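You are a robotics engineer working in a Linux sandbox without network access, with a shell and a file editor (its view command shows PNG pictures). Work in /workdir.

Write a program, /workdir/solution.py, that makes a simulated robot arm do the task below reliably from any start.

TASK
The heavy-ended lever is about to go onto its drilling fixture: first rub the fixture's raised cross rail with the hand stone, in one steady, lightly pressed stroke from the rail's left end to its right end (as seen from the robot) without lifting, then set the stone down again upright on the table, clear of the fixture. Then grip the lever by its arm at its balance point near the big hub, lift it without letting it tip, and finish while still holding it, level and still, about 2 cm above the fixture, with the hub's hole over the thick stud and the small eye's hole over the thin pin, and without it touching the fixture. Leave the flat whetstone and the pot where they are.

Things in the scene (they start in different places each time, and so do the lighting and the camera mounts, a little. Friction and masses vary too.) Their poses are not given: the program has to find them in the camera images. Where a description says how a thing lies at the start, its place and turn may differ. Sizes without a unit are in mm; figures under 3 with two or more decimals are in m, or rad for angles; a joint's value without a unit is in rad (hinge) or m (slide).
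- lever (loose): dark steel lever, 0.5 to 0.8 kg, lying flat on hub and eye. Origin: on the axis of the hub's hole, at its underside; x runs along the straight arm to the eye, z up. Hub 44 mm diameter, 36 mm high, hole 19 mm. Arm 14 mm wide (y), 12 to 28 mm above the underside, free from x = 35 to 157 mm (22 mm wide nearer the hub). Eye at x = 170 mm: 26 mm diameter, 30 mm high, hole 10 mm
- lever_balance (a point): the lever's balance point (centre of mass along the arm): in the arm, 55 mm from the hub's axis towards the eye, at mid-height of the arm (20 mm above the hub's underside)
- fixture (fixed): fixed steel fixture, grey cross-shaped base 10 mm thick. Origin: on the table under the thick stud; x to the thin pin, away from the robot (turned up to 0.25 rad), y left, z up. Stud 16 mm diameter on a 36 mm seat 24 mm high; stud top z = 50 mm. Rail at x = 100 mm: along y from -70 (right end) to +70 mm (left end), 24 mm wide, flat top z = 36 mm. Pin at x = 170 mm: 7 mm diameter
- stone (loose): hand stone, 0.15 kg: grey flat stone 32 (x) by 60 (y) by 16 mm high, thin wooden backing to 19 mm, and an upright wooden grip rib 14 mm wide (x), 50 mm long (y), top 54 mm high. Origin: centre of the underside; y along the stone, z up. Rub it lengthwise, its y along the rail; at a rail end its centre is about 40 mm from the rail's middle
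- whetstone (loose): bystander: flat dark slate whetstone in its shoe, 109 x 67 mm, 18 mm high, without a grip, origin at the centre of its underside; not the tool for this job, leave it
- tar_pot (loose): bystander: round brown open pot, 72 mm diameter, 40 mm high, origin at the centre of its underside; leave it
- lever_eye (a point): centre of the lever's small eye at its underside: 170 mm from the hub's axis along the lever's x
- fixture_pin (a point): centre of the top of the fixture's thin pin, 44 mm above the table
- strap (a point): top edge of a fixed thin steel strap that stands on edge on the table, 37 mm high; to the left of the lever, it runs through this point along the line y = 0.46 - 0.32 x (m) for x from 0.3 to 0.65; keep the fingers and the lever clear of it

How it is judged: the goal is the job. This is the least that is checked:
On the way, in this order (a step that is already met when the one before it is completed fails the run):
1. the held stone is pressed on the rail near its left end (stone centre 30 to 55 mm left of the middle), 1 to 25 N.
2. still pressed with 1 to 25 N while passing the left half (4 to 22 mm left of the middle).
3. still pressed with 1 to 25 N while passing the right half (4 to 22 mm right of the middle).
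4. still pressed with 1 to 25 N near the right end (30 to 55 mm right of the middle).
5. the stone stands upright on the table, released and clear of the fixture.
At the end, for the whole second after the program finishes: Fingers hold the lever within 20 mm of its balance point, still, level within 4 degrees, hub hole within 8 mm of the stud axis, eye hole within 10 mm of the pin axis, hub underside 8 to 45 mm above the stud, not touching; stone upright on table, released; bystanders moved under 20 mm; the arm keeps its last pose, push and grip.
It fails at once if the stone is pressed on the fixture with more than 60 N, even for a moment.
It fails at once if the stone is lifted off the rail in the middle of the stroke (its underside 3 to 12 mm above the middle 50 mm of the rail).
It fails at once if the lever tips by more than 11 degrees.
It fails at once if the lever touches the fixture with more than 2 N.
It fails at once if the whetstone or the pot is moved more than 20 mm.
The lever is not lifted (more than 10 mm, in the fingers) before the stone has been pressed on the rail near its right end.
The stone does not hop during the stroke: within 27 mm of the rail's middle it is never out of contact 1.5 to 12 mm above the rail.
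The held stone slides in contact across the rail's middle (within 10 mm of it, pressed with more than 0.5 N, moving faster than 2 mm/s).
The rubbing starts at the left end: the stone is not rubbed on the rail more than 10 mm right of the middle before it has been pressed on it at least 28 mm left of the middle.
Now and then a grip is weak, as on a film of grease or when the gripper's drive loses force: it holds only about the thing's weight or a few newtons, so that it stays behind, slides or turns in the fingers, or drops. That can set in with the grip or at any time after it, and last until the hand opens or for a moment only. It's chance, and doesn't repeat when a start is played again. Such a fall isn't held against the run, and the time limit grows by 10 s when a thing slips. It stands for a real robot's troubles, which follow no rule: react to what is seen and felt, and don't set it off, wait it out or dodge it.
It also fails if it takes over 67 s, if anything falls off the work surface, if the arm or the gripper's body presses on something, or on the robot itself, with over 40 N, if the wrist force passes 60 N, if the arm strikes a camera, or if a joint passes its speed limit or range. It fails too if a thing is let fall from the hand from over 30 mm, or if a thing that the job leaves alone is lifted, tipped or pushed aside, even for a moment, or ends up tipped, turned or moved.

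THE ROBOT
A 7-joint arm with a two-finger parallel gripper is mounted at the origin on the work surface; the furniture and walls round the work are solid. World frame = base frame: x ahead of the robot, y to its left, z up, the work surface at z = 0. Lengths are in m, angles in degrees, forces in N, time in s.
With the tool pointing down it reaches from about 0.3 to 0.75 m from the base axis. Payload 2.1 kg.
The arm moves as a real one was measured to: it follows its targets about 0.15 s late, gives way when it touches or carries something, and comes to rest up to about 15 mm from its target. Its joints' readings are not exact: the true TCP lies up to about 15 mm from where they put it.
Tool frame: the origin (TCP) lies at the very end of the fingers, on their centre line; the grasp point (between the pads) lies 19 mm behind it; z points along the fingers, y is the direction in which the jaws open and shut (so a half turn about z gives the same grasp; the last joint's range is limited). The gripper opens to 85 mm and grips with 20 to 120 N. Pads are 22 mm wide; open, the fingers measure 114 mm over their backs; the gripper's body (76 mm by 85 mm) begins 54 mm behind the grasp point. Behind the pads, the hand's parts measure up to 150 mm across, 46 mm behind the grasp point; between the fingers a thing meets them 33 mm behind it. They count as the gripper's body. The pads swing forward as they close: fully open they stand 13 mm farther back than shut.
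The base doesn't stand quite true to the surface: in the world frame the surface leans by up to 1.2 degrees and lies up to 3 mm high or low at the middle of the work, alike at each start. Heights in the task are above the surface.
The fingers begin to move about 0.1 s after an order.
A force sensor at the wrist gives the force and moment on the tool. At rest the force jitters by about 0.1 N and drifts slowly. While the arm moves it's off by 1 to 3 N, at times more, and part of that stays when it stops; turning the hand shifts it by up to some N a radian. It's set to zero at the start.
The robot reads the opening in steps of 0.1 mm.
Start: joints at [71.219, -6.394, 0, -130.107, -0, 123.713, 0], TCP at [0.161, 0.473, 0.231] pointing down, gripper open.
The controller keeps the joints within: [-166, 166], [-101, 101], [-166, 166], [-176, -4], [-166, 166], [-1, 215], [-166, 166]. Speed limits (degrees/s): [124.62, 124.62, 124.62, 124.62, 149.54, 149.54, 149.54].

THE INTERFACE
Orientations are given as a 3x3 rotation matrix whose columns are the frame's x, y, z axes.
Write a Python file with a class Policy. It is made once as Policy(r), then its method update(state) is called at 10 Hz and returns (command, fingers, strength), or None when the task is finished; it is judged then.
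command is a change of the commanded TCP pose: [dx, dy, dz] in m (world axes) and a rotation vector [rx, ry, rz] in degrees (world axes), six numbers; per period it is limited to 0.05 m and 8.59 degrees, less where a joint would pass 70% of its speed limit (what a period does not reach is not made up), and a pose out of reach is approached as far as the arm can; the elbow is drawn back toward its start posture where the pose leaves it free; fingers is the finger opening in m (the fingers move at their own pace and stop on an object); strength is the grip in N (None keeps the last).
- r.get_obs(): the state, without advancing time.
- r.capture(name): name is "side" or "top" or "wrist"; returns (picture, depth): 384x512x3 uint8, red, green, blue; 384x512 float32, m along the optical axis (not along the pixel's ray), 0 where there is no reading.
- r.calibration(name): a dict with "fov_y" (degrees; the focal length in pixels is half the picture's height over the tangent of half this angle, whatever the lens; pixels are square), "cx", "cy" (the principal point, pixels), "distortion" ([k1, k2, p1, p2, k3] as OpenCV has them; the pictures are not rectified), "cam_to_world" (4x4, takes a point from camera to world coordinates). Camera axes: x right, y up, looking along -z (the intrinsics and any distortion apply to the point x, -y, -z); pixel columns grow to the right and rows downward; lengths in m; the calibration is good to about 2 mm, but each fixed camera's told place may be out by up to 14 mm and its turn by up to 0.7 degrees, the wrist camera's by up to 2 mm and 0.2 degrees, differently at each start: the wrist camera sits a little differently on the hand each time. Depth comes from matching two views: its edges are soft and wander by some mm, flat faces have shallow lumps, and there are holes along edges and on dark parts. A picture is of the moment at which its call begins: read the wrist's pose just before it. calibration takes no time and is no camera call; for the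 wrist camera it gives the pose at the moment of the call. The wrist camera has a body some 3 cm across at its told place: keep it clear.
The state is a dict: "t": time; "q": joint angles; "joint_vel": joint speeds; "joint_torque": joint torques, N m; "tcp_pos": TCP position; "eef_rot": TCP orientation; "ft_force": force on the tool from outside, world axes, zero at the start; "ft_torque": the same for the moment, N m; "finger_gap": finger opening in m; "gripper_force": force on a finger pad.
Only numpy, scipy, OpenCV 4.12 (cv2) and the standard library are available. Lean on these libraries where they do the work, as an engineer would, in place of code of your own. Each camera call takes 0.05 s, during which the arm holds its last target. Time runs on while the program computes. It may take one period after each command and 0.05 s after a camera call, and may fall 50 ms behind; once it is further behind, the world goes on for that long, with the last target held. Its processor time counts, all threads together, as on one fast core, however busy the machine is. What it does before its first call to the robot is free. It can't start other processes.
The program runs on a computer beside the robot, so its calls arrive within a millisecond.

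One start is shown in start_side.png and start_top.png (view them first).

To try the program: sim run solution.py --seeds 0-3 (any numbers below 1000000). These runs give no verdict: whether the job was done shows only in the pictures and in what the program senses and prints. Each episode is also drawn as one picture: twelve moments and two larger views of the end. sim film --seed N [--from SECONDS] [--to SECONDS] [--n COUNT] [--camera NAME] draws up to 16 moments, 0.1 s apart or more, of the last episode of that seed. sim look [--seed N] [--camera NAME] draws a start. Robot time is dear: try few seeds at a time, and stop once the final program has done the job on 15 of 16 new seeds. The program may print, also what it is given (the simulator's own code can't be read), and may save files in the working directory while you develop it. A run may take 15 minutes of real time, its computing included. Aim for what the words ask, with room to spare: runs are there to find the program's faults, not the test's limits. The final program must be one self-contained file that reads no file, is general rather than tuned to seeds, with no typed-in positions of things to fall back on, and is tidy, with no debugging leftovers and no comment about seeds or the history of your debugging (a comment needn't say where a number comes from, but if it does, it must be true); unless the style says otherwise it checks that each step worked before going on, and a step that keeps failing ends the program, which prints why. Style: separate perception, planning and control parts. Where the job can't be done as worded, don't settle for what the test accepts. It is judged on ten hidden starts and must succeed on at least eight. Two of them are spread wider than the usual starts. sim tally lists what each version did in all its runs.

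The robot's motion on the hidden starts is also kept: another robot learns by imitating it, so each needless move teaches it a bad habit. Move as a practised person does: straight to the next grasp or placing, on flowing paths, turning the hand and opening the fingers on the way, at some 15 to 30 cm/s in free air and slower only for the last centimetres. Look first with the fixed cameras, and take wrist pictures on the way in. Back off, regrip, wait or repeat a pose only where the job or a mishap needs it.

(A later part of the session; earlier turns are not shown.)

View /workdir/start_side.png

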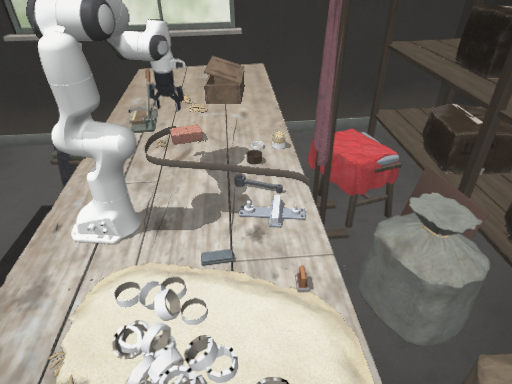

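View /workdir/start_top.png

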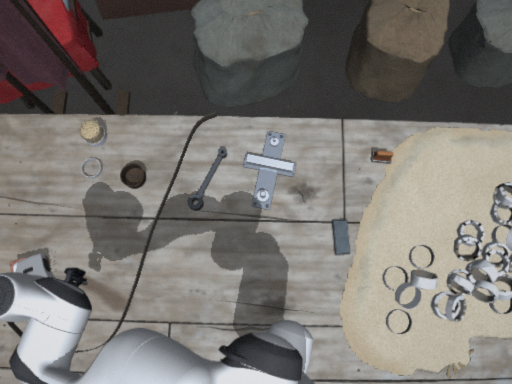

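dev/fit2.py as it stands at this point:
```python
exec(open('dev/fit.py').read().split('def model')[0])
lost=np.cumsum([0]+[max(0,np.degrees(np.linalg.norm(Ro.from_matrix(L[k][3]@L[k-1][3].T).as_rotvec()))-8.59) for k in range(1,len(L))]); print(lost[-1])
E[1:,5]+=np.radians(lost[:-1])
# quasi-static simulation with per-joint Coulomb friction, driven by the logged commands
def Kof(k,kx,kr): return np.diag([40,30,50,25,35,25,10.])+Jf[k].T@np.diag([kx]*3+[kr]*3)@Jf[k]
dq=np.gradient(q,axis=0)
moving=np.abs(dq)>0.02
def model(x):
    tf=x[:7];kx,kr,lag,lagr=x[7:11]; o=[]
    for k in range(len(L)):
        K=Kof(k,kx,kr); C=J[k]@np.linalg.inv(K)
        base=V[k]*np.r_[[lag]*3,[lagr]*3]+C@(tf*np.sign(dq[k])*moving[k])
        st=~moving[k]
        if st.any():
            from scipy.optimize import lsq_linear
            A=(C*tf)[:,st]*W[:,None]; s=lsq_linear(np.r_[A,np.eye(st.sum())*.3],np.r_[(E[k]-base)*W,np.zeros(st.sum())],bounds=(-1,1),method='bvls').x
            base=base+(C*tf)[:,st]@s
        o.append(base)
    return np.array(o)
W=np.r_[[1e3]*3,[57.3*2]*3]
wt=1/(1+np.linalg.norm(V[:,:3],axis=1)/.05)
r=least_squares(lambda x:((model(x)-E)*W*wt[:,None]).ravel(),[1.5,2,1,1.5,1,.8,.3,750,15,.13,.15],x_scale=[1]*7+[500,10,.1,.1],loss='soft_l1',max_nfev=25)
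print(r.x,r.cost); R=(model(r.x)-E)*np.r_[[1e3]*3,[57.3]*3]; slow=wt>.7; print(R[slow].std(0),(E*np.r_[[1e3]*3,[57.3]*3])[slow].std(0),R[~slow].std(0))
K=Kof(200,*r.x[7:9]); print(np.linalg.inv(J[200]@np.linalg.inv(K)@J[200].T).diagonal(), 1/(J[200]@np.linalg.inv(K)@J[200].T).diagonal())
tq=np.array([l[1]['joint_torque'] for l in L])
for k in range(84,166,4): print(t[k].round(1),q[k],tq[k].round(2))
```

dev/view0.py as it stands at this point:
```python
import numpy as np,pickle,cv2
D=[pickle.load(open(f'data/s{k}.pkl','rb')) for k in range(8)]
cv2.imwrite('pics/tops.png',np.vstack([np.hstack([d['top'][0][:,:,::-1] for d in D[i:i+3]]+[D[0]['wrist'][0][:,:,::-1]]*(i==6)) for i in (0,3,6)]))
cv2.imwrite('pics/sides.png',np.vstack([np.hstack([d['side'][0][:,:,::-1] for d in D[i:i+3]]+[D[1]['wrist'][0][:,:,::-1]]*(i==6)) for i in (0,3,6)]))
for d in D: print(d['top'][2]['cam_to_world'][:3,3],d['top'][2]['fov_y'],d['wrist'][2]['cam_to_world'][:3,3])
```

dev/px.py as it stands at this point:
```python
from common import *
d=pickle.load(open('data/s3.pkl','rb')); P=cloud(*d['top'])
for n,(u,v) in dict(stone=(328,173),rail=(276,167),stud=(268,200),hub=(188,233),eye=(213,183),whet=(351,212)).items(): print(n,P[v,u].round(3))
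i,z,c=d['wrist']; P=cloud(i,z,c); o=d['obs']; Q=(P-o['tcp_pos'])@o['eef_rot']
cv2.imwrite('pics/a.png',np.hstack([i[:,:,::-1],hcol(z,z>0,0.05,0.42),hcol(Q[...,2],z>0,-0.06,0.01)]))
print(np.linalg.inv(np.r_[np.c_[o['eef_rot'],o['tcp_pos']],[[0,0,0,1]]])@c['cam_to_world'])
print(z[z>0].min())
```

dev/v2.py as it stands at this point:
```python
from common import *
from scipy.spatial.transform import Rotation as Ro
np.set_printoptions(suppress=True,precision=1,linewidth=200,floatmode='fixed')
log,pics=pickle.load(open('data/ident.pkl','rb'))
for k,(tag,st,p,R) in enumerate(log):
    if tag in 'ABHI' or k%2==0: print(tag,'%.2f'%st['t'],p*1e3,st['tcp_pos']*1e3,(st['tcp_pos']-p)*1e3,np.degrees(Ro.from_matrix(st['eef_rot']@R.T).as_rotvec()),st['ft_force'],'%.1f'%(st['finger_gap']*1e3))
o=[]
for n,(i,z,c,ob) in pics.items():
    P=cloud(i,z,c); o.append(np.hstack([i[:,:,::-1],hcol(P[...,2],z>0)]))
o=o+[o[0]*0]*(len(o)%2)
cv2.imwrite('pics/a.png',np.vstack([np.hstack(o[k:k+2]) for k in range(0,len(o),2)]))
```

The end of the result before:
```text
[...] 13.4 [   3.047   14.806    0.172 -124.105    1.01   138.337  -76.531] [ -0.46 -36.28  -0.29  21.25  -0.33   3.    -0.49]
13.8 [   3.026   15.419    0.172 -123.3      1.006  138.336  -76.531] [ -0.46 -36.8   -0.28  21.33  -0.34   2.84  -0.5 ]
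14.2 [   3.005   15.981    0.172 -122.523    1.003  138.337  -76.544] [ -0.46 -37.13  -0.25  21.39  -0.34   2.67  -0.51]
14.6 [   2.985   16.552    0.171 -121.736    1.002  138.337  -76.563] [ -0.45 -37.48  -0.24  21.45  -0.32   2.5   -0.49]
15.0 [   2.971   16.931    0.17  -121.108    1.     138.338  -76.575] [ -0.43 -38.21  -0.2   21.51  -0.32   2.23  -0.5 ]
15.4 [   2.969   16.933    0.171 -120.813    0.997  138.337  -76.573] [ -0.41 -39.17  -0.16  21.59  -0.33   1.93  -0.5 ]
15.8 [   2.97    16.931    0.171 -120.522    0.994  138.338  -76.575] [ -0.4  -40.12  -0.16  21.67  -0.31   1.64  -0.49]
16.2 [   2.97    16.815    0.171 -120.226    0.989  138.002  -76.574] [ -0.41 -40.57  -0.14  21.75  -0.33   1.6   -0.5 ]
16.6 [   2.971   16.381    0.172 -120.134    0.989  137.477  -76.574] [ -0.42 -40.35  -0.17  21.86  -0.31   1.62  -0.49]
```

```bash
cd /workdir; cat > dev/fit3.py <<'E'
exec(open('dev/fit2.py').read().split('r=least_squares')[0])
for kx,kr in ((750,15),(400,15),(400,8)):
    f=lambda y: np.r_[y[:7],kx,kr,y[7:]]
    r=least_squares(lambda y:((model(f(y))-E)*W*wt[:,None]).ravel(),[.5,1.5,.4,.8,1,.8,.45,.13,.15],x_scale=[1]*7+[.1,.1],loss='soft_l1',max_nfev=15)
    R=(model(f(r.x))-E)*np.r_[[1e3]*3,[57.3]*3]; slow=wt>.7
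    K=Kof(250,kx,kr)
    print(kx,kr,r.x,r.cost,R[slow].std(0),np.linalg.inv(J[250]@np.linalg.inv(K)@J[250].T).diagonal())
# stiffness directly from the torque change while the arm stood on the table
a=[l for l in log if 27.25<l[1]['t']<27.85]; st=a[0][1]; Jk=jac(st['q'],st['tcp_pos'])
dt=a[-1][1]['joint_torque']-a[0][1]['joint_torque']; print('dtau',dt)
F=fr(st['q'])[-1]; Jff=jac(st['q'],F[:3,3]+.107*F[:3,2]); dq=np.linalg.pinv(Jk)@[0,0,-.005,0,0,0]
for kx in (400,750): print(kx,(np.diag([40,30,50,25,35,25,10.])+Jff.T@np.diag([kx]*3+[15]*3)@Jff)@dq)
E
python3 dev/fit3.py | tail -6
```

```text
750 15 [0.746 1.476 1.062 1.061 1.017 0.885 0.556 0.125 0.182] 268.11763201898106 [0.493 0.427 1.268 0.14  0.221 0.277] [1148.634  974.01  1413.06   465.038  143.117   24.279]
400 15 [0.307 1.01  0.6   0.683 1.003 0.902 0.551 0.125 0.183] 259.93854697228267 [0.488 0.411 1.211 0.135 0.273 0.284] [ 798.634  624.01  1063.06   454.516  132.594   24.276]
400 8 [0.419 0.995 0.647 0.702 0.916 0.774 0.419 0.126 0.18 ] 252.69219574616312 [0.45  0.434 1.217 0.152 0.245 0.271] [ 798.634  624.01  1063.06   447.516  125.594   17.276]
dtau [ 0.026  1.902  0.045 -0.814 -0.03   0.078 -0.   ]
400 [-0.015  1.316  0.042 -0.467  0.054  0.221 -0.01 ]
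750 [-0.015  1.99   0.046 -0.929  0.053  0.069 -0.01 ]
```

```bash
cd /workdir; cat > dev/p1.py <<'E'
"""Rub the fixture's rail with the hand stone, put the stone down, then hold the lever over the fixture.

Perception fits the parts' known shapes to depth pictures, planning turns part poses into hand poses,
control moves the arm along overlapping smooth moves, and Policy strings the steps together.
Lengths are in m, angles in rad and poses are 4x4 matrices, unless said otherwise.
"""
import cv2
import numpy as np
from scipy.optimize import least_squares
from scipy.spatial.transform import Rotation

cv2.setNumThreads(1)
MM = 1e-3
DEG = np.pi / 180


class Mishap(Exception):
    """A step did not work out."""


# ======================================================================================== geometry

def pose(xyz=(0, 0, 0), rotvec=(0, 0, 0)):
    matrix = np.eye(4)
    matrix[:3, :3] = Rotation.from_rotvec(rotvec).as_matrix()
    matrix[:3, 3] = xyz
    return matrix


def flat_pose(x, y, yaw=0.0):
    return pose((x, y, 0), (0, 0, yaw))


def raised(frame, height):
    return pose((0, 0, height)) @ frame


def inverse(frame):
    return np.linalg.inv(frame)


def to_local(frame, points):
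    return (points - frame[:3, 3]) @ frame[:3, :3]


def rotvec_of(frame):
    return Rotation.from_matrix(frame[:3, :3]).as_rotvec()


def yaw_of(frame):
    return np.arctan2(frame[1, 0], frame[0, 0])


def tilt_between(a, b):
    return np.arccos(np.clip(a[:3, 2] @ b[:3, 2], -1, 1))


def wrap(angle):
    return (angle + np.pi) % (2 * np.pi) - np.pi


class Shape:
    """Boxes (x0, x1, half width, z0, z1) and upright tubes (x, outer radius, inner radius, top), in mm."""

    def __init__(self, name, boxes, tubes=()):
        self.name = name
        self.boxes = np.reshape(boxes, (-1, 5)) * MM
        self.tubes = np.reshape(tubes, (-1, 4)) * MM
        ends = np.r_[self.boxes[:, :2].ravel(), self.tubes[:, 0] - self.tubes[:, 1],
                     self.tubes[:, 0] + self.tubes[:, 1]]
        self.middle = (ends.min() + ends.max()) / 2
        self.radius = np.hypot(np.ptp(ends) / 2, self.boxes[:, 2].max())

    def _solids(self, x, y):
        """Each solid's signed distance in plan, with its bottom and top."""
        for x0, x1, half, z0, z1 in self.boxes:
            yield self._corner(np.maximum(x0 - x, x - x1), np.abs(y) - half), z0, z1
        for centre, outer, inner, top in self.tubes:
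            radius = np.hypot(x - centre, y)
            yield (np.maximum(radius - outer, inner - radius) if inner else radius - outer), 0, top

    @staticmethod
    def _corner(a, b):
        return np.hypot(np.maximum(a, 0), np.maximum(b, 0)) + np.minimum(np.maximum(a, b), 0)

    def distance(self, points):
        x, y, z = points.T
        return np.min([self._corner(plan, np.maximum(z0 - z, z - z1)) for plan, z0, z1 in self._solids(x, y)], 0)

    def plan_distance(self, x, y):
        return np.min([plan for plan, _, _ in self._solids(x, y)], 0)

    def height(self, x, y):
        return np.max([(plan < 0) * top for plan, _, top in self._solids(x, y)], 0)


STONE = Shape("stone", [(-16, 16, 30, 0, 16), (-14, 14, 28, 0, 19), (-7, 7, 25, 0, 54)])
LEVER = Shape("lever", [(15, 35, 11, 12, 28), (15, 160, 7, 12, 28)], [(0, 22, 9.5, 36), (170, 13, 5, 30)])
FIXTURE = Shape("fixture", [(-35, 205, 28, 0, 10), (78, 122, 76, 0, 10), (88, 112, 70, 0, 36)],
                [(0, 18, 0, 24), (0, 8, 0, 50), (170, 13, 0, 24), (170, 3.5, 0, 44)])
RAIL_TOP = pose((100 * MM, 0, 36 * MM))
STUD_TOP = 50 * MM
LEVER_BALANCE = 55 * MM


# ====================================================================================== perception

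WORK_AREA = np.array([[0.22, -0.50], [0.82, 0.45]])
CELL = 4 * MM


class HeightMap:
    """Heights above the table on a grid whose rows run along x and whose columns run along y."""

    def __init__(self, points, low, high):
        self.low = np.asarray(low)
        size = np.ceil((high - self.low) / CELL).astype(int)
        cells = np.floor((points[:, :2] - self.low) / CELL + 0.5).astype(int)
        inside = ((cells >= 0) & (cells < size)).all(1)
        index = np.ravel_multi_index(cells[inside].T, size)
        count = np.bincount(index, minlength=size.prod())
        total = np.bincount(index, points[inside, 2], size.prod())
        self.known = (count > 0).reshape(size)
        self.heights = (total / np.maximum(count, 1)).reshape(size)

    def coordinates(self):
        return self.low + CELL * np.moveaxis(np.indices(self.known.shape), 0, -1)

    def search(self, shape, yaws):
        """Template match; returns the best pose on the table and its misfit (0 perfect, 1 bare table)."""
        reach = self.reach(shape)
        u, v = (np.indices((2 * reach + 1,) * 2) - reach) * CELL
        heights = np.clip(self.heights, 0, 0.07)
        layers = cv2.merge([(self.known * heights ** k).astype(np.float32) for k in (2, 1, 0)])
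        best = None, np.inf
        for yaw in yaws:
            x, y = np.cos(yaw) * u + np.sin(yaw) * v + shape.middle, np.cos(yaw) * v - np.sin(yaw) * u
            model = cv2.GaussianBlur(shape.height(x, y), (0, 0), 0.7)
            judged = shape.plan_distance(x, y) < 3 * CELL
            # Sum of squared differences, in which an unseen cell costs half as much as bare table.
            kernel = cv2.merge([k.astype(np.float32) for k in (judged, -2 * model, model ** 2 / 2)])
            misfit = cv2.matchTemplate(layers, kernel, cv2.TM_CCORR) / (model ** 2).sum() + 0.5
            least, _, (column, row), _ = cv2.minMaxLoc(misfit)
            if least < best[1]:
                centre = self.low + CELL * (np.array([row, column]) + reach)
                best = flat_pose(*centre, yaw) @ flat_pose(-shape.middle, 0), least
        return best

    @staticmethod
    def reach(shape):
        return int(shape.radius / CELL) + 4


class View:
    """One depth picture as world points, with the table's plane as this picture shows it."""

    def __init__(self, points, noise, hand=None):
        self.points, self.noise, self.hand = points, noise, hand
        self.table = self._fit_table()
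        self.on_table = to_local(self.table, points)

    def _fit_table(self):
        near = self.points[(np.abs(self.points[:, 2]) < 0.045) & (np.abs(self.points[:, 1]) < 0.5)]
        if len(near) < 300:
            raise Mishap("the table is not in view")
        near = near[::len(near) // 3000 + 1]
        rows = np.c_[near[:, :2], np.ones(len(near))]
        triples = np.random.default_rng(0).integers(len(near), size=(120, 3))
        planes = (np.linalg.pinv(rows[triples]) @ near[triples, 2:])[..., 0]
        support = (np.abs(planes @ rows.T - near[:, 2]) < 2 * self.noise).sum(1)
        plane = planes[np.argmax(support * (np.hypot(planes[:, 0], planes[:, 1]) < 0.09))]
        for _ in range(4):
            inliers = np.abs(rows @ plane - near[:, 2]) < 2 * self.noise
            plane = np.linalg.lstsq(rows[inliers], near[inliers, 2], rcond=None)[0]
        return pose((0, 0, plane[2]), (np.arctan(plane[1]), -np.arctan(plane[0]), 0))

    def laid_on_table(self, frame):
        local = inverse(self.table) @ frame
        return self.table @ flat_pose(local[0, 3], local[1, 3], yaw_of(local))

    def search(self, shape, yaws, near=None, radius=0.0):
        """Coarse pose of a part lying on the table, anywhere in the work area or near a given pose."""
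        low, high = WORK_AREA
        if near is not None:
            centre = (inverse(self.table) @ near @ [shape.middle, 0, 0, 1])[:2]
            half = radius + (HeightMap.reach(shape) + 1) * CELL
            low, high = centre - half, centre + half
        found, misfit = HeightMap(self.on_table, low, high).search(shape, yaws)
        if misfit > 0.6:
            raise Mishap(f"the {shape.name} is not to be seen")
        return self.table @ found

    def fit(self, shape, guess, free, gate=10 * MM):
        """Fit the shape to the points near the guess; `free` picks from x, y, z, roll, pitch, yaw.

        Returns the pose and the share of those points that lie on the fitted shape.
        """
        local = to_local(guess, self.points[self.on_table[:, 2] > 2 * self.noise + 3 * MM])
        local = local[np.linalg.norm(local - [shape.middle, 0, 0.02], axis=1) < shape.radius + 0.03]
        local = local[::len(local) // 4000 + 1]
        local = local[shape.distance(local) < gate]
        if len(local) < 40:
            raise Mishap(f"the {shape.name} is not where it was expected")
        local = local[::len(local) // 900 + 1]
        units = np.array([MM, MM, MM, DEG, DEG, DEG])

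        def moved(values):
            change = np.zeros(6)
            change[free] = values * units[free]
            return pose(change[:3], change[3:])

        def residuals(values):
            return np.r_[shape.distance(to_local(moved(values), local)) / MM, 0.3 * values]

        values = np.zeros(len(free))
        for scale in (gate / 3, max(self.noise, 0.8 * MM)):
            values = least_squares(residuals, values, loss="cauchy", f_scale=scale / MM,
                                   x_scale=5.0, ftol=2e-3, max_nfev=10).x
        return guess @ moved(values), np.mean(np.abs(residuals(values)) * MM < 2 * self.noise + MM)

    def fit_lying(self, shape, guess):
        found, share = self.fit(shape, self.laid_on_table(guess), [0, 1, 5])
        if share < 0.55:
            raise Mishap(f"the {shape.name} does not lie as expected")
        return found


class Cameras:
    """Takes depth pictures and turns them into views."""

    def __init__(self, robot):
        self.robot = robot
        self.rays = {}

    def _points(self, name, step):
        calibration = self.robot.calibration(name)
        depth = self.robot.capture(name)[1]
        if name not in self.rays:
            focal = depth.shape[0] / 2 / np.tan(calibration["fov_y"] * DEG / 2)
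            matrix = np.array([[focal, 0, calibration["cx"]], [0, focal, calibration["cy"]], [0, 0, 1]])
            rows, columns = np.indices(depth.shape, float)[:, ::step, ::step]
            pixels = np.stack([columns, rows], -1).reshape(-1, 1, 2)
            x, y = cv2.undistortPoints(pixels, matrix, np.array(calibration["distortion"]))[:, 0].T
            self.rays[name] = np.c_[x, -y, -np.ones_like(x)].reshape(*rows.shape, 3)
        depth = depth[::step, ::step]
        camera = np.array(calibration["cam_to_world"])
        return (self.rays[name] * depth[..., None]) @ camera[:3, :3].T + camera[:3, 3], depth > 0

    def top(self):
        points, valid = self._points("top", 1)
        valid &= ((points[..., :2] > WORK_AREA[0]) & (points[..., :2] < WORK_AREA[1])).all(-1)
        return View(points[valid], 3 * MM)

    def wrist(self):
        state = self.robot.get_obs()
        hand = hand_pose(state)
        points, valid = self._points("wrist", 2)
        x, y, z = np.moveaxis(to_local(hand, points), -1, 0)
        pads = (np.abs(x) < 15 * MM) & (np.abs(y) > state["finger_gap"] / 2 - MM) & (z < 3 * MM)
        body = (np.abs(x) < 45 * MM) & (z < -37 * MM)
        gripper = cv2.dilate((valid & (pads | body)).astype(np.uint8), np.ones((3, 3)))
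        return View(points[valid & (gripper == 0)], 0.6 * MM, hand)


def hand_pose(state):
    frame = np.eye(4)
    frame[:3, :3], frame[:3, 3] = state["eef_rot"], state["tcp_pos"]
    return frame


def survey(view):
    """Poses of the three parts in the top camera's view."""
    turns = {FIXTURE: np.arange(-32, 33, 4), STONE: np.arange(0, 180, 10), LEVER: np.arange(-90, 91, 4)}
    return {shape: view.fit_lying(shape, view.search(shape, yaws * DEG)) for shape, yaws in turns.items()}

E
cat > dev/t1.py <<'E'
import time,pickle,sys
exec(open('dev/p1.py').read())
np.set_printoptions(suppress=True,precision=2,linewidth=200)
class Fake:
    def __init__(s,d,o): s.d=d;s.o=o
    def calibration(s,n): return s.d[n][2]
    def capture(s,n): return s.d[n][:2]
    def get_obs(s): return s.o
f=lambda T:np.r_[T[:3,3]*1e3,yaw_of(T)/DEG]
maps=[]
for k in range(8):
    d=pickle.load(open(f'data/s{k}.pkl','rb')); t=time.process_time()
    v=Cameras(Fake(d,d['obs'])).top(); S=survey(v); t=time.process_time()-t
    hm=HeightMap(v.on_table,*WORK_AREA)
    print(k,round(t,2),[(f(T),round(hm.search(s,[yaw_of(T)])[1],2),round(v.fit(s,T,[0,1,5])[1],2)) for s,T in S.items()])
    if k==3: S3=S
    h=cv2.GaussianBlur(hm.heights*hm.known,(0,0),1.5)/np.maximum(cv2.GaussianBlur(hm.known*1.,(0,0),1.5),1e-3)
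    maps.append(cv2.resize(cv2.applyColorMap(np.clip((h[::-1,::-1]+.005)/.02*255,0,255).astype(np.uint8),cv2.COLORMAP_TURBO),None,fx=3,fy=3,interpolation=0))
    # best wrong match for the stone
    xy=hm.coordinates(); hm.heights[np.linalg.norm(xy-(inverse(v.table)@S[STONE])[:2,3],axis=-1)<.045]=0; T,m=hm.search(STONE,np.arange(0,180,10)*DEG); print('   2nd stone',f(T),m)
cv2.imwrite('pics/a.png',np.vstack([np.hstack(maps[k:k+2]) for k in (0,2,4)]))
log,pics=pickle.load(open('data/ident.pkl','rb'))
C=Cameras(None)
for n,sh in (('stone',STONE),('stone2',STONE),('fly',FIXTURE),('stone',FIXTURE),('rail',FIXTURE),('fix',FIXTURE),('fly2',FIXTURE),('fly',LEVER),('fly2',LEVER),('lever',LEVER)):
    C.robot=Fake({'wrist':pics[n][:3]},pics[n][3]); t0=time.process_time(); v=C.wrist(); t1=time.process_time()
    try:
        g=v.search(sh,yaw_of(S3[sh])+np.array([-4,0,4])*DEG,S3[sh],.035); t2=time.process_time(); T,s=v.fit(sh,g,[0,1,5]); t3=time.process_time()
        print(n,sh.name,f(g),f(T),round(s,2),np.array([t1-t0,t2-t1,t3-t2])*1e3)
    except Mishap as e: print(n,e)
E
OMP_NUM_THREADS=1 python3 dev/t1.py
```

View /workdir/pics/a.png

```text
0 0.56 [(array([422.6 , -25.52,  -5.29,  12.65]), 0.07, np.float64(1.0)), (array([ 622.46, -275.15,   -3.31,  150.08]), 0.19, np.float64(0.96)), (array([411.16, 207.82,  -5.16, -28.78]), 0.13, np.float64(1.0))]
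   2nd stone [420. -28.   0. 130.] 0.2938742993144824
1 0.59 [(array([438.52, -47.97,  12.59, -12.28]), 0.07, np.float64(1.0)), (array([ 602.51, -178.05,   16.11,   85.24]), 0.15, np.float64(0.98)), (array([498.59, 145.37,  13.01, -36.19]), 0.12, np.float64(0.99))]
   2nd stone [436. -48.   0.  40.] 0.2662880121378747
2 0.55 [(array([ 458.36, -163.91,   12.  ,    2.06]), 0.07, np.float64(0.99)), (array([ 635.93, -355.44,   17.17,   23.2 ]), 0.13, np.float64(0.99)), (array([436.44, 129.69,   6.99, -34.37]), 0.09, np.float64(0.99))]
   2nd stone [ 456. -164.    0.   50.] 0.28262374876015006
3 0.53 [(array([474.9 ,  33.21,   5.11, -14.49]), 0.07, np.float64(0.99)), (array([ 542.24, -143.56,    7.2 ,  151.51]), 0.13, np.float64(0.99)), (array([366.18, 270.68,   2.08, -25.36]), 0.09, np.float64(0.99))]
   2nd stone [476.  32.   0.  40.] 0.2765732212011316
4 0.56 [(array([450.43, -32.09,  -8.05, -13.21]), 0.07, np.float64(0.99)), (array([ 582.04, -285.69,   -4.75,  173.38]), 0.14, np.float64(1.0)), (array([426.44, 231.33,  -9.97, -34.79]), 0.11, np.float64(1.0))]
   2nd stone [452. -32.   0.  40.] 0.2660675969552917
5 0.69 [(array([427.75, -27.76,  -5.79,  -7.59]), 0.08, np.float64(0.98)), (array([ 513.17, -245.49,   -2.93,  145.83]), 0.14, np.float64(0.99)), (array([404.27, 184.65,  -7.81, -36.79]), 0.13, np.float64(0.99))]
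   2nd stone [424. -24.   0.  40.] 0.29145925551171753
6 0.62 [(array([ 453.54, -128.79,    8.68,   -3.08]), 0.1, np.float64(0.99)), (array([ 641.04, -304.97,   15.05,   47.27]), 0.1, np.float64(0.98)), (array([548.58, 108.7 ,   7.  , -31.73]), 0.13, np.float64(1.0))]
   2nd stone [ 452. -128.    0.   40.] 0.27339291140373656
7 0.62 [(array([475.39,  11.49,   3.01,  -7.16]), 0.06, np.float64(0.99)), (array([ 589.02, -190.22,    7.44,   37.32]), 0.12, np.float64(1.0)), (array([424.08, 212.65,   0.2 , -21.58]), 0.13, np.float64(1.0))]
   2nd stone [468.   8.   0. 130.] 0.27337404134809995
stone stone [ 539.13 -150.46   10.84  155.52] [ 540.46 -148.88   10.84  156.45] 0.99 [19.54  7.04 14.51]
stone2 stone [ 539.13 -146.46   10.87  155.52] [ 540.39 -147.1    10.93  156.82] 0.99 [ 9.92  7.06 10.58]
fly fixture [482.4   36.46   9.71 -10.49] [483.45  38.07   9.74 -11.75] 0.97 [ 9.37 15.75 15.72]
stone fixture [462.63  16.39   3.96 -10.47] [465.69  23.21   3.87 -11.82] 0.99 [ 8.41 16.83 22.01]
rail fixture [474.52  20.47   6.81 -10.47] [475.27  24.65   6.74 -11.84] 0.98 [ 8.7  15.68 16.33]
fix fixture [475.81  26.26   7.01 -14.47] [475.93  27.16   6.99 -11.76] 0.98 [ 9.69 17.83 22.84]
fly2 fixture [482.46  28.49   8.62 -10.47] [480.52  29.05   8.54 -11.17] 0.96 [10.78 16.57 20.96]
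fly lever [364.89 270.54   3.   -21.37] [364.34 269.32   2.99 -22.46] 0.94 [ 9.59 11.78 18.92]
fly2 lever [365.02 258.49  -0.32 -21.36] [361.09 260.58  -0.51 -22.76] 0.96 [11.69 11.63 14.73]
lever lever [364.91 266.54   2.49 -21.37] [367.21 265.1    2.59 -22.31] 0.97 [10.6  12.24 12.76]
```

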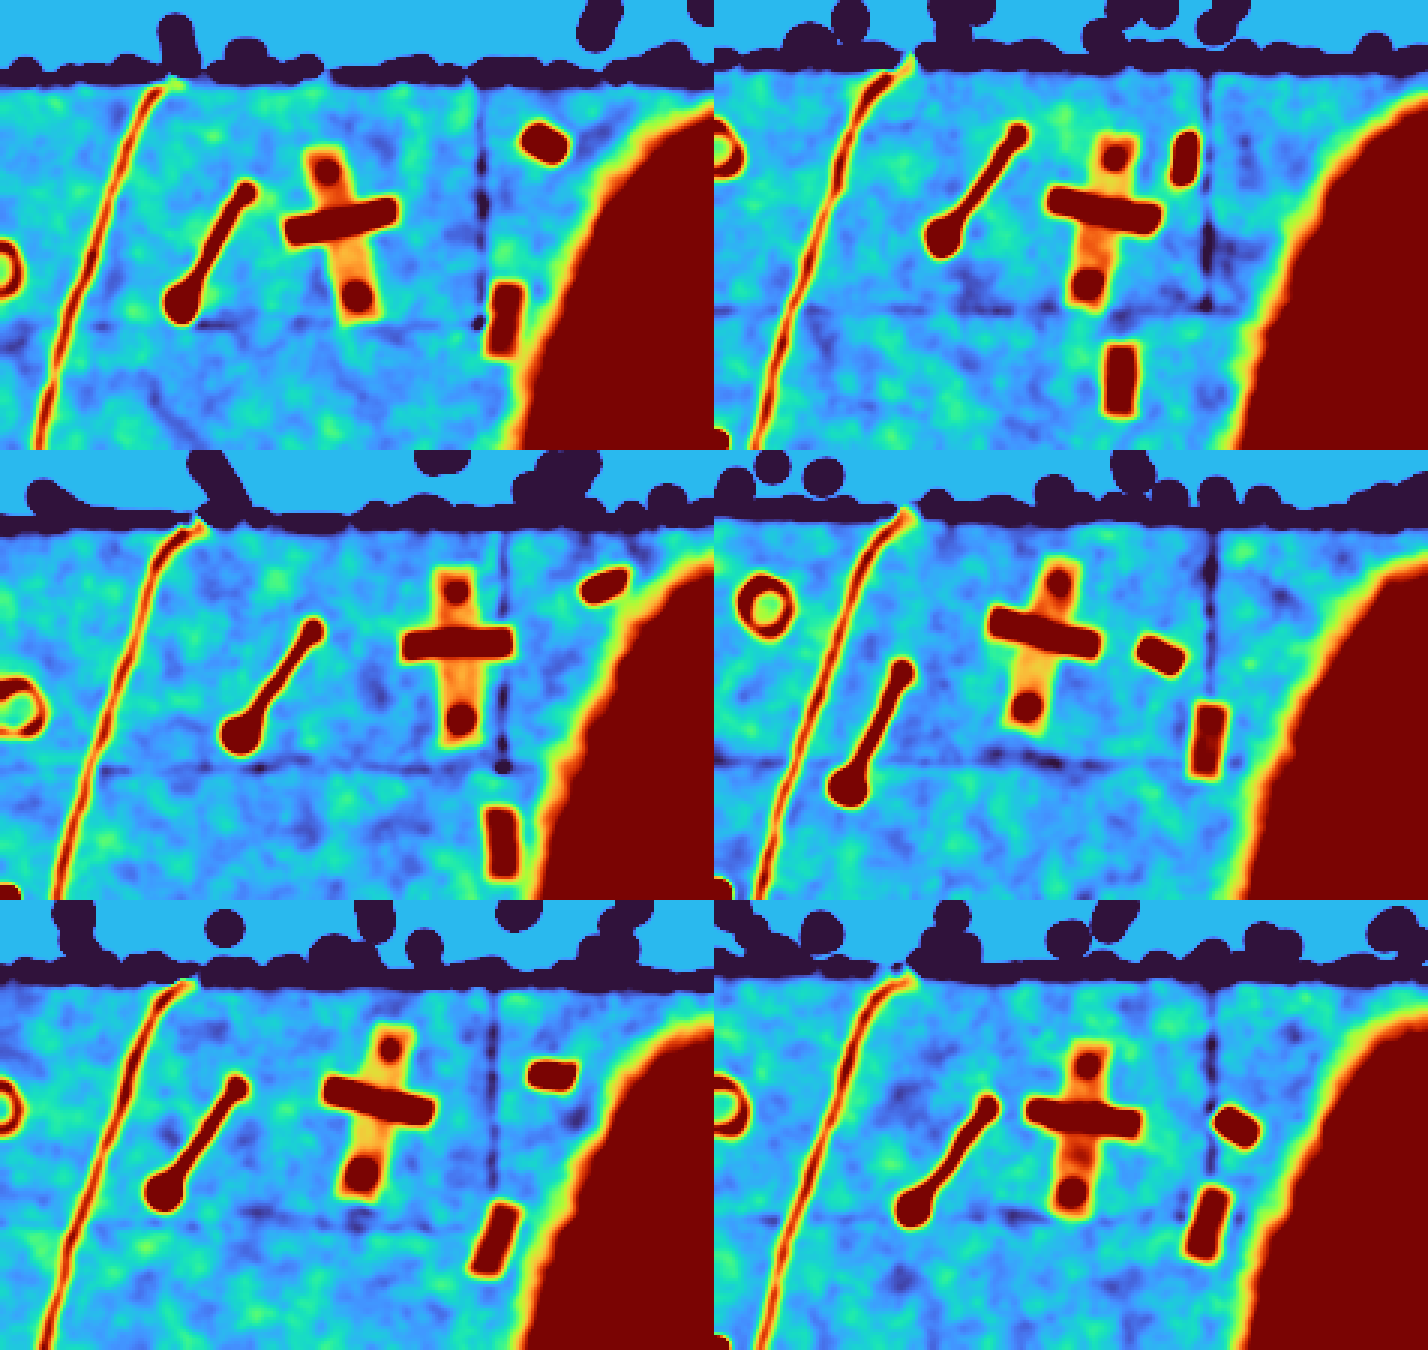

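```bash
cd /workdir; python3 - <<'E'
s=open('dev/p1.py').read()
a=s.index('    def wrist(self):'); b=s.index('        points, valid = self._points("wrist", 2)')
s=s[:a]+'''    def wrist(self, twist):
        """`twist` is how far the hand's yaw reads too high."""
        state = self.robot.get_obs()
        hand = hand_pose(state)
'''+s[b:]
s=s.replace('''        return View(points[valid & (gripper == 0)], 0.6 * MM, hand)
''','''        untwist = turn_about(hand, -twist)
        return View(to_local(inverse(untwist), points[valid & (gripper == 0)]), 0.6 * MM, untwist @ hand)
''')
s=s.replace('''def inverse(frame):''','''def turn_about(frame, angle):
    """The motion that turns about the vertical through the frame's origin."""
    return pose(frame[:3, 3], (0, 0, angle)) @ pose(-frame[:3, 3])


def inverse(frame):''')
s=s.replace('''    def laid_on_table(''','''    def remove(self, shape, frame):
        """Forget the points that belong to a part already found."""
        x, y, z = to_local(frame, self.points).T
        keep = (shape.plan_distance(x, y) > 8 * MM) | (z < -10 * MM)
        self.points, self.on_table = self.points[keep], self.on_table[keep]

    def laid_on_table(''')
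s=s[:s.index('def survey')]+'''def survey(view):
    """Poses of the three parts in the top camera's view, which is left without their points."""
    turns = {FIXTURE: np.arange(-30, 31, 5), LEVER: np.arange(-80, 81, 5), STONE: np.arange(0, 180, 15)}
    parts = {}
    for shape, yaws in turns.items():
        parts[shape] = view.fit_lying(shape, view.search(shape, yaws * DEG))
        view.remove(shape, parts[shape])
    return parts


'''
open('dev/p1.py','w').write(s)
E
cat > dev/p2.py <<'E'
# ======================================================================================== planning

DOWN = pose(rotvec=(np.pi, 0, 0))
HALF_TURN = flat_pose(0, 0, np.pi)
GRASP = {STONE: pose((0, 0, 24 * MM), (0, 0, np.pi / 2)) @ DOWN, LEVER: pose((LEVER_BALANCE, 0, 5 * MM)) @ DOWN}
OPENING = {STONE: 42 * MM, LEVER: 36 * MM}
GRIP = {STONE: 80, LEVER: 110}
WEIGHT = {STONE: 1.5, LEVER: 6.4}
GRIPPED_WIDTH = 14 * MM
HOVER = 95 * MM  # fingertips above the table, over all the parts
CARRY = 68 * MM  # underside of a carried part above the table, over the whole fixture
RAIL_END = 41 * MM
WRIST_RANGE = 150 * DEG


def hand_yaw(hand):
    """The hand's yaw, counted from the arm's bearing so that it keeps within the last joint's range."""
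    bearing = np.arctan2(hand[1, 3], hand[0, 3])
    return bearing + wrap(yaw_of(hand) - bearing)


def least_turning(frame, grasp, before, after):
    """The stone's pose or its half turn, whichever turns the hand least between two yaws."""
    def cost(option):
        hand = option @ grasp
        yaw = hand_yaw(hand)
        strained = abs(yaw - np.arctan2(hand[1, 3], hand[0, 3])) > WRIST_RANGE
        return 10 * strained + abs(yaw - before) + after(yaw)
    return min(frame, frame @ HALF_TURN, key=cost)


def plan_stone_grasp(stone, fixture, lever, hand):
    """Which way round to take the stone, looking ahead to the rail and the lever."""
    def onward(yaw):
        rubs = yaw_of(fixture) + np.array([-1, 1]) * np.pi / 2
        return (np.abs(rubs - yaw) + 0.5 * np.abs(rubs - yaw_of(lever))).min()
    return least_turning(stone, GRASP[STONE], hand_yaw(hand), onward)


def stone_on_rail(fixture, along, hand):
    """The stone lying lengthwise on the rail, `along` to the left of its middle."""
    return least_turning(fixture @ RAIL_TOP @ flat_pose(0, along), GRASP[STONE], hand_yaw(hand), lambda yaw: 0)


def plan_rest_place(view, parts):
    """A roomy bare spot for the stone near the rail's right end, in the fixture's frame."""
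    area = HeightMap(view.on_table, *WORK_AREA)
    seen = cv2.GaussianBlur(area.known.astype(float), (0, 0), 1.5)
    heights = cv2.GaussianBlur(area.heights, (0, 0), 1.5) / np.maximum(seen, 1e-6)
    spots = np.c_[area.coordinates().reshape(-1, 2), np.zeros(seen.size)]

    def plan_of(shape):
        return to_local(inverse(view.table) @ parts[shape], spots)[:, :2].T

    vacated = (STONE.plan_distance(*plan_of(STONE)) < 25 * MM).reshape(seen.shape)
    bare = ((seen > 0.3) | vacated) & (heights < 5 * MM) & (heights > -12 * MM)
    room = cv2.distanceTransform(np.pad(bare, 1).astype(np.uint8), cv2.DIST_L2, 5)[1:-1, 1:-1].ravel() * CELL
    x, y = plan_of(FIXTURE)
    shortfall = (np.maximum(65 * MM - room, 0) + np.maximum(85 * MM - FIXTURE.plan_distance(x, y), 0) / 2
                 + np.maximum(120 * MM - LEVER.plan_distance(*plan_of(LEVER)), 0))
    best = np.argmin(np.hypot(x - RAIL_TOP[0, 3], y + RAIL_END) + 20 * shortfall)
    return flat_pose(x[best], y[best])


# ========================================================================================= control

PERIOD = 0.1
LAG = 0.13
# The links as modified Denavit-Hartenberg parameters: a, d, alpha.
LINKS = [(0, 0.333, 0), (0, 0, -90), (0, 0.316, 90), (0.0825, 0, 90), (-0.0825, 0.384, -90), (0, 0, 90),
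         (0.088, 0, 90)]
FLANGE_TO_TCP = 0.173
# A spring-and-friction model of the arm's servo, fitted to its measured motion.
JOINT_STIFFNESS = np.diag([40, 30, 50, 25, 35, 25, 10.0])
FLANGE_STIFFNESS = np.diag([750, 750, 750, 15, 15, 15.0])
JOINT_FRICTION = np.array([0.55, 1.3, 0.55, 0.85, 0.8, 0.75, 0.45])
FRICTION_ONSET = np.array([0.1, 0.12, 0.1, 0.15, 0.3, 0.3, 0.3]) * DEG


def jacobians(joints, hand):
    """Jacobians of the TCP and of the flange."""
    frame, axes, origins = np.eye(4), [], []
    for (a, d, alpha), angle in zip(LINKS, joints):
        frame = frame @ pose((a, 0, 0), (alpha * DEG, 0, 0)) @ pose((0, 0, d), (0, 0, angle * DEG))
        axes.append(frame[:3, 2])
        origins.append(frame[:3, 3])
    points = hand[:3, 3], hand[:3, 3] - FLANGE_TO_TCP * hand[:3, 2]
    return [np.c_[np.cross(axes, point - np.array(origins)), axes].T for point in points]


def difference(to, start):
    """Shift and turn, in world axes, that take one pose to another."""
    return np.r_[to[:3, 3] - start[:3, 3], rotvec_of(to @ inverse(start))]


def displaced(frame, change):
    return pose(frame[:3, 3] + change[:3], change[3:]) @ pose(-frame[:3, 3]) @ frame


def to_coordinates(hand):
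    """Position, lean from straight down (two angles) and yaw."""
    axis = np.cross([0, 0, -1], hand[:3, 2])
    lean = axis / np.sinc(np.arccos(np.clip(-hand[2, 2], -1, 1)) / np.pi)
    return np.r_[hand[:3, 3], lean[:2], hand_yaw(displaced(hand, np.r_[0, 0, 0, -lean]))]


def from_coordinates(values):
    return pose(values[:3], (*values[3:5], 0)) @ flat_pose(0, 0, values[5]) @ DOWN


class Move:
    """A change of the hand's coordinates at steady speed, eased in and out."""

    def __init__(self, start, change, speed, ease):
        self.start, self.change, self.ease = start, change, ease
        self.cruise = max(np.linalg.norm(change[:3]) / speed, np.linalg.norm(change[3:]) / (65 * DEG), ease)
        self.end = start + self.cruise + ease

    def progress(self, time):
        def ramp(t):
            u = np.clip(t / self.ease, 0, 1)
            return self.ease * (u ** 3 - u ** 4 / 2) + max(t - self.ease, 0)
        return (ramp(time - self.start) - ramp(time - self.start - self.cruise)) / self.cruise


class Arm:
    """Follows a sum of overlapping moves, making up for joint friction and for the load on the hand."""

    def __init__(self, state):
        self.state, self.time = state, 0.0
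        self.sent = hand_pose(state)
        self.origin, self.moves = to_coordinates(self.sent), []
        self.twist = 0.0  # how far the hand's yaw reads too high
        self.trim = np.zeros(6)
        self.lift = 0.0  # upward force the hand is to exert
        self.touching = False
        self.opening, self.grip = OPENING[STONE], GRIP[STONE]

    @property
    def hand(self):
        reading = hand_pose(self.state)
        return turn_about(reading, -self.twist) @ reading

    @property
    def goal(self):
        return from_coordinates(self._coordinates(np.inf))

    @property
    def time_left(self):
        return max([move.end for move in self.moves], default=-np.inf) - self.time

    @property
    def force(self):
        return self.state["ft_force"][2]

    def _coordinates(self, time):
        return self.origin + sum(move.change * move.progress(min(time, move.end)) for move in self.moves)

    def reference(self, offset=0.0):
        return from_coordinates(self._coordinates(self.time + offset))

    def move(self, goal, speed=0.28, ease=0.45):
        """Head for a new goal; moves still under way run on and blend into this one."""
        self.moves.append(Move(self.time, to_coordinates(goal) - self._coordinates(np.inf), speed, ease))

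    def halt(self, at=None):
        self.origin, self.moves = to_coordinates(self.reference() if at is None else at), []

    def add_twist(self, angle):
        self.twist += angle
        self.origin[5] -= angle

    def sense(self, state):
        self.time += min(state["t"] - self.state["t"], 1.6 * PERIOD)
        self.state = state

    def command(self):
        hand, target = self.hand, self.reference(PERIOD)
        ahead, behind = difference(target, hand), difference(self.reference(-LAG), hand)
        if self.touching:
            ahead[2] = behind[2] = 0
        motion = difference(target, self.reference(-LAG))
        calm = np.exp(-np.linalg.norm(motion[:3]) / (15 * MM) - np.linalg.norm(motion[3:]) / (5 * DEG))
        limit = np.repeat([10 * MM, 3 * DEG], 3)
        self.trim = np.clip(self.trim + 0.2 * calm * behind, -limit, limit)

        tcp, flange = jacobians(self.state["q"], hand)
        friction = JOINT_FRICTION * np.clip(np.linalg.pinv(tcp) @ ahead / FRICTION_ONSET, -1, 1)
        stiffness = JOINT_STIFFNESS + flange.T @ FLANGE_STIFFNESS @ flange
        target = displaced(target, self.trim + tcp @ np.linalg.solve(stiffness, friction + tcp[2] * self.lift))

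        step = difference(turn_about(target, self.twist) @ target, self.sent)
        step /= max(1, np.linalg.norm(step[:3]) / 0.048, np.linalg.norm(step[3:]) / (8.2 * DEG))
        self.sent = displaced(self.sent, step)
        return np.r_[step[:3], step[3:] / DEG], self.opening, self.grip

    def run_until(self, time_left):
        while self.time_left > time_left:
            yield

    def wait(self, duration):
        end = self.time + duration
        while self.time < end - 1e-6:
            yield

    def settle(self, distance, angle, patience=1.0):
        """Finish the moves and wait until the hand is at the goal."""
        yield from self.run_until(0)
        end = self.time + patience
        while self.time < end:
            error = difference(self.goal, self.hand)
            if np.linalg.norm(error[:3]) < distance and np.linalg.norm(error[3:]) < angle:
                return
            yield

    def touch_down(self, contact):
        """Lower the hand to about the given pose until it feels support; returns the force without contact."""
        self.move(raised(contact, 7 * MM), 0.12, 0.35)
        yield from self.run_until(0.25)
        self.move(raised(contact, -14 * MM), 0.016, 0.2)
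        free = [self.force]
        while self.time_left > -0.3:
            yield
            if self.force - np.median(free[-5:]) > 3.0 and self.hand[2, 3] < contact[2, 3] + 8 * MM:
                self.halt(raised(self.goal, self.hand[2, 3] - self.goal[2, 3]))
                return np.median(free[-5:])
            free.append(self.force)
        raise Mishap("nothing was felt under the held part")


# ============================================================================================ task

RUB_FORCE = 8.0
RUB_SPEED = 0.045


class Policy:
    def __init__(self, robot):
        self.robot = robot
        self.cameras = Cameras(robot)
        self.arm = Arm(robot.get_obs())
        self.parts = {}
        self.held = None
        self.in_hand = None  # the held part's pose in the hand's frame
        self.script = self.job()

    def update(self, state):
        self.arm.sense(state)
        try:
            next(self.script)
        except StopIteration:
            return None
        except Mishap as mishap:
            print(f"Stopped: {mishap}.")
            return None
        self.arm.sense(self.robot.get_obs())
        return self.arm.command()

    def job(self):
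        view = self.cameras.top()
        self.parts = survey(view)
        self.rest_place = plan_rest_place(view, self.parts)
        self.parts[STONE] = plan_stone_grasp(self.parts[STONE], self.parts[FIXTURE], self.parts[LEVER], self.arm.hand)
        self.arm.state = self.robot.get_obs()
        yield from self.pick(STONE)
        yield from self.bring_to_rail()
        yield from self.stroke()
        yield from self.put_stone_down()
        yield from self.pick(LEVER)
        yield from self.present_lever()

    def look(self):
        return self.cameras.wrist(self.arm.twist)

    def locate(self, shape, view):
        known = self.parts[shape]
        turns = yaw_of(known) + np.arange(-8, 9, 4) * DEG
        self.parts[shape] = view.fit_lying(shape, view.search(shape, turns, known, 40 * MM))

    def check_hold(self, view):
        found, share = view.fit(self.held, view.hand @ self.in_hand, [0, 1, 2, 3, 4, 5])
        self.in_hand = inverse(view.hand) @ found
        view.remove(self.held, found)

    def hand_for(self, frame):
        return frame @ inverse(self.in_hand)

    def pick(self, shape):
        arm, grasp = self.arm, GRASP[shape]
        arm.opening, arm.grip = OPENING[shape], GRIP[shape]
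        arm.move(raised(self.parts[shape] @ grasp, HOVER - grasp[2, 3]))
        yield from arm.run_until(0.2)
        self.locate(shape, self.look())
        arm.move(raised(self.parts[shape] @ grasp, HOVER - grasp[2, 3]), ease=0.25)
        arm.move(self.parts[shape] @ grasp, 0.13, 0.4)
        yield from arm.run_until(0.4)
        self.parts[shape] = self.look().fit_lying(shape, self.parts[shape])
        arm.move(self.parts[shape] @ grasp, ease=0.2)
        yield from arm.settle(2.5 * MM, 1.5 * DEG, 0.6)
        arm.opening = 0.0
        for _ in range(12):
            gap = arm.state["finger_gap"]
            yield
            if gap < OPENING[shape] - 10 * MM and gap - arm.state["finger_gap"] < 0.5 * MM:
                break
        if abs(arm.state["finger_gap"] - GRIPPED_WIDTH) > 3 * MM:
            raise Mishap(f"the fingers did not close on the {shape.name}")
        self.held, self.in_hand = shape, inverse(grasp)
        arm.lift = WEIGHT[shape]

    def bring_to_rail(self):
        arm = self.arm
        arm.move(raised(arm.goal, CARRY), 0.16, 0.35)
        yield from arm.run_until(0.4)
        above = CARRY - RAIL_TOP[2, 3]
        arm.move(raised(self.hand_for(stone_on_rail(self.parts[FIXTURE], RAIL_END, arm.goal)), above), 0.24)
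        yield from arm.run_until(0.4)
        view = self.look()
        self.check_hold(view)
        surveyed = self.parts[FIXTURE]
        self.locate(FIXTURE, view)
        twist = wrap(yaw_of(self.parts[FIXTURE]) - yaw_of(surveyed))
        arm.add_twist(twist)
        self.parts[FIXTURE] = turn_about(view.hand, -twist) @ self.parts[FIXTURE]
        arm.move(raised(self.hand_for(stone_on_rail(self.parts[FIXTURE], RAIL_END, arm.goal)), above), ease=0.25)
        yield from arm.run_until(0.3)

    def stroke(self):
        arm, fixture = self.arm, self.parts[FIXTURE]
        free = yield from arm.touch_down(self.hand_for(stone_on_rail(fixture, RAIL_END, arm.goal)))
        arm.touching = True
        arm.lift -= RUB_FORCE
        yield from arm.wait(0.2)
        end = self.hand_for(stone_on_rail(fixture, -RAIL_END, arm.goal))
        start = self.hand_for(stone_on_rail(fixture, RAIL_END, arm.goal))
        arm.move(raised(end, arm.goal[2, 3] - start[2, 3]), RUB_SPEED, 0.35)
        while arm.time_left > -0.2:
            arm.lift += 0.2 * np.clip(arm.force - free - RUB_FORCE, -6, 6)
            yield
        arm.touching = False
        arm.lift = WEIGHT[STONE]

    def put_stone_down(self):
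        arm, fixture = self.arm, self.parts[FIXTURE]
        arm.move(raised(arm.goal, 22 * MM), 0.1, 0.25)
        yield from arm.run_until(0.2)
        place = fixture @ self.rest_place
        stone = arm.goal @ self.in_hand
        place = place @ flat_pose(0, 0, yaw_of(stone) - yaw_of(place))
        arm.move(raised(self.hand_for(place), stone[2, 3] - fixture[2, 3]), 0.22, 0.4)
        yield from arm.run_until(0.35)
        view = self.look()
        self.check_hold(view)
        place = view.laid_on_table(place)
        yield from arm.touch_down(self.hand_for(place))
        arm.opening, arm.lift = OPENING[STONE], 0.0
        self.held = None
        while arm.state["finger_gap"] < GRIPPED_WIDTH + 8 * MM:
            yield
        arm.move(raised(arm.goal, HOVER - GRASP[STONE][2, 3]), 0.18, 0.35)
        yield from arm.run_until(0.3)

    def present_lever(self):
        arm = self.arm
        height = STUD_TOP + 21 * MM
        arm.move(raised(arm.goal, height), 0.13, 0.4)
        yield from arm.run_until(0.35)
        arm.move(self.hand_for(raised(self.parts[FIXTURE], height)), 0.2, 0.5)
        yield from arm.run_until(0.45)
        view = self.look()
        self.check_hold(view)
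        self.parts[FIXTURE] = view.fit_lying(FIXTURE, self.parts[FIXTURE])
        arm.move(self.hand_for(raised(self.parts[FIXTURE], height)), ease=0.25)
        yield from arm.settle(1.5 * MM, 0.6 * DEG)
        view = self.look()
        self.check_hold(view)
        self.parts[FIXTURE] = view.fit_lying(FIXTURE, self.parts[FIXTURE])
        yield from arm.wait(0.2)
E
cat > dev/tail.py <<'E'

import pickle as _pk, time as _tm, os as _os
_Base=Policy
_f=lambda T:np.r_[T[:3,3]*1e3,rotvec_of(T)/DEG].round(1).tolist()
class _Rec:
    def __init__(s,r): s.r=r; s.pics=[]
    def get_obs(s): return s.r.get_obs()
    def calibration(s,n): return s.r.calibration(n)
    def capture(s,n):
        o=s.r.get_obs(); c=s.r.calibration(n); i,z=s.r.capture(n); s.pics.append((n,i,z,c,o)); return i,z
_fit=View.fit
_notes=[]
def _logfit(s,shape,guess,free,*a,**k):
    T,sh=_fit(s,shape,guess,free,*a,**k)
    _notes.append('%.2f fit %s %s share %.2f moved %s'%(_now[0],shape.name,_f(T) if len(free)<4 else 'INHAND',sh,_f(inverse(guess)@T)))
    return T,sh
View.fit=_logfit
_now=[0]
class Policy(_Base):
    def __init__(s,r):
        s.rec=_Rec(r); super().__init__(s.rec); s.log=[]
    def where(s):
        g=s.script; o=[]
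        while g is not None and g.gi_frame is not None: o.append(g.gi_code.co_name); g=g.gi_yieldfrom
        return '/'.join(o[1:])
    def update(s,st):
        _now[0]=st['t']; out=super().update(st); a=s.arm
        if 'sabotage' in globals() and out is not None: out=sabotage(s,st,out)
        s.log.append(dict(w=s.where(),st=st,hand=a.hand,ref=a.reference(-LAG),sent=a.sent,trim=a.trim.copy(),lift=a.lift,out=out,fix=s.parts.get(FIXTURE),inh=s.in_hand))
        if out is None:
            tag='%d'%(_tm.time()*1000%1e9)+'_%d'%_os.getpid()
            _pk.dump((s.log,s.rec.pics,_notes),open('/workdir/logs/%s.pkl'%tag,'wb'))
            rel=_f(inverse(s.parts[FIXTURE])@a.hand@s.in_hand) if s.in_hand is not None else None
            print('log',tag,'twist %.1f'%(a.twist/DEG),'held in fixture frame',rel)
        return out
E
cat > dev/show.py <<'E'
import sys,glob,pickle,os
exec(open('/workdir/solution.py').read())
np.set_printoptions(suppress=True,precision=1,linewidth=220,floatmode='fixed',sign=' ')
fn=glob.glob('/workdir/logs/%s*'%sys.argv[1])[0] if len(sys.argv)>1 and sys.argv[1]!='-' else max(glob.glob('/workdir/logs/*'),key=os.path.getmtime)
t0,t1=(float(sys.argv[2]),float(sys.argv[3])) if len(sys.argv)>3 else (0,99)
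log,pics,notes=pickle.load(open(fn,'rb')); U=np.repeat([1e3,1/DEG],3)
F=lambda v:' '.join('%5.1f'%x for x in v)
for l in log:
    st=l['st']
    if t0<=st['t']<=t1: print('%5.2f %-22s'%(st['t'],l['w'][-22:]),'%.0f %.0f %.1f'%tuple(l['hand'][:3,3]*1e3),'| err',F(difference(l['hand'],l['ref'])*U),'| trim',F(l['trim'][:3]*1e3),'| F',F(st['ft_force']),'| %.1f %.0f L%.1f'%(st['finger_gap']*1e3,st['gripper_force'],l['lift']))
print('\n'.join(notes))
ims=[]
for n,i,z,c,o in pics:
    if t0<=o['t']<=t1:
        i=i[:,:,::-1].copy(); cv2.putText(i,'%.2f'%o['t'],(5,25),0,.8,(0,0,255),2); ims.append(i)
ims=ims[:20]
if ims:
    ims+=[ims[0]*0]*(-len(ims)%4); cv2.imwrite('/workdir/pics/a.png',np.vstack([np.hstack(ims[k:k+4]) for k in range(0,len(ims),4)]))
E
mkdir -p logs; cat dev/p1.py dev/p2.py > solution.py; cat solution.py dev/tail.py > dev/run.py; sim run dev/run.py --seeds 0; python3 dev/show.py
```

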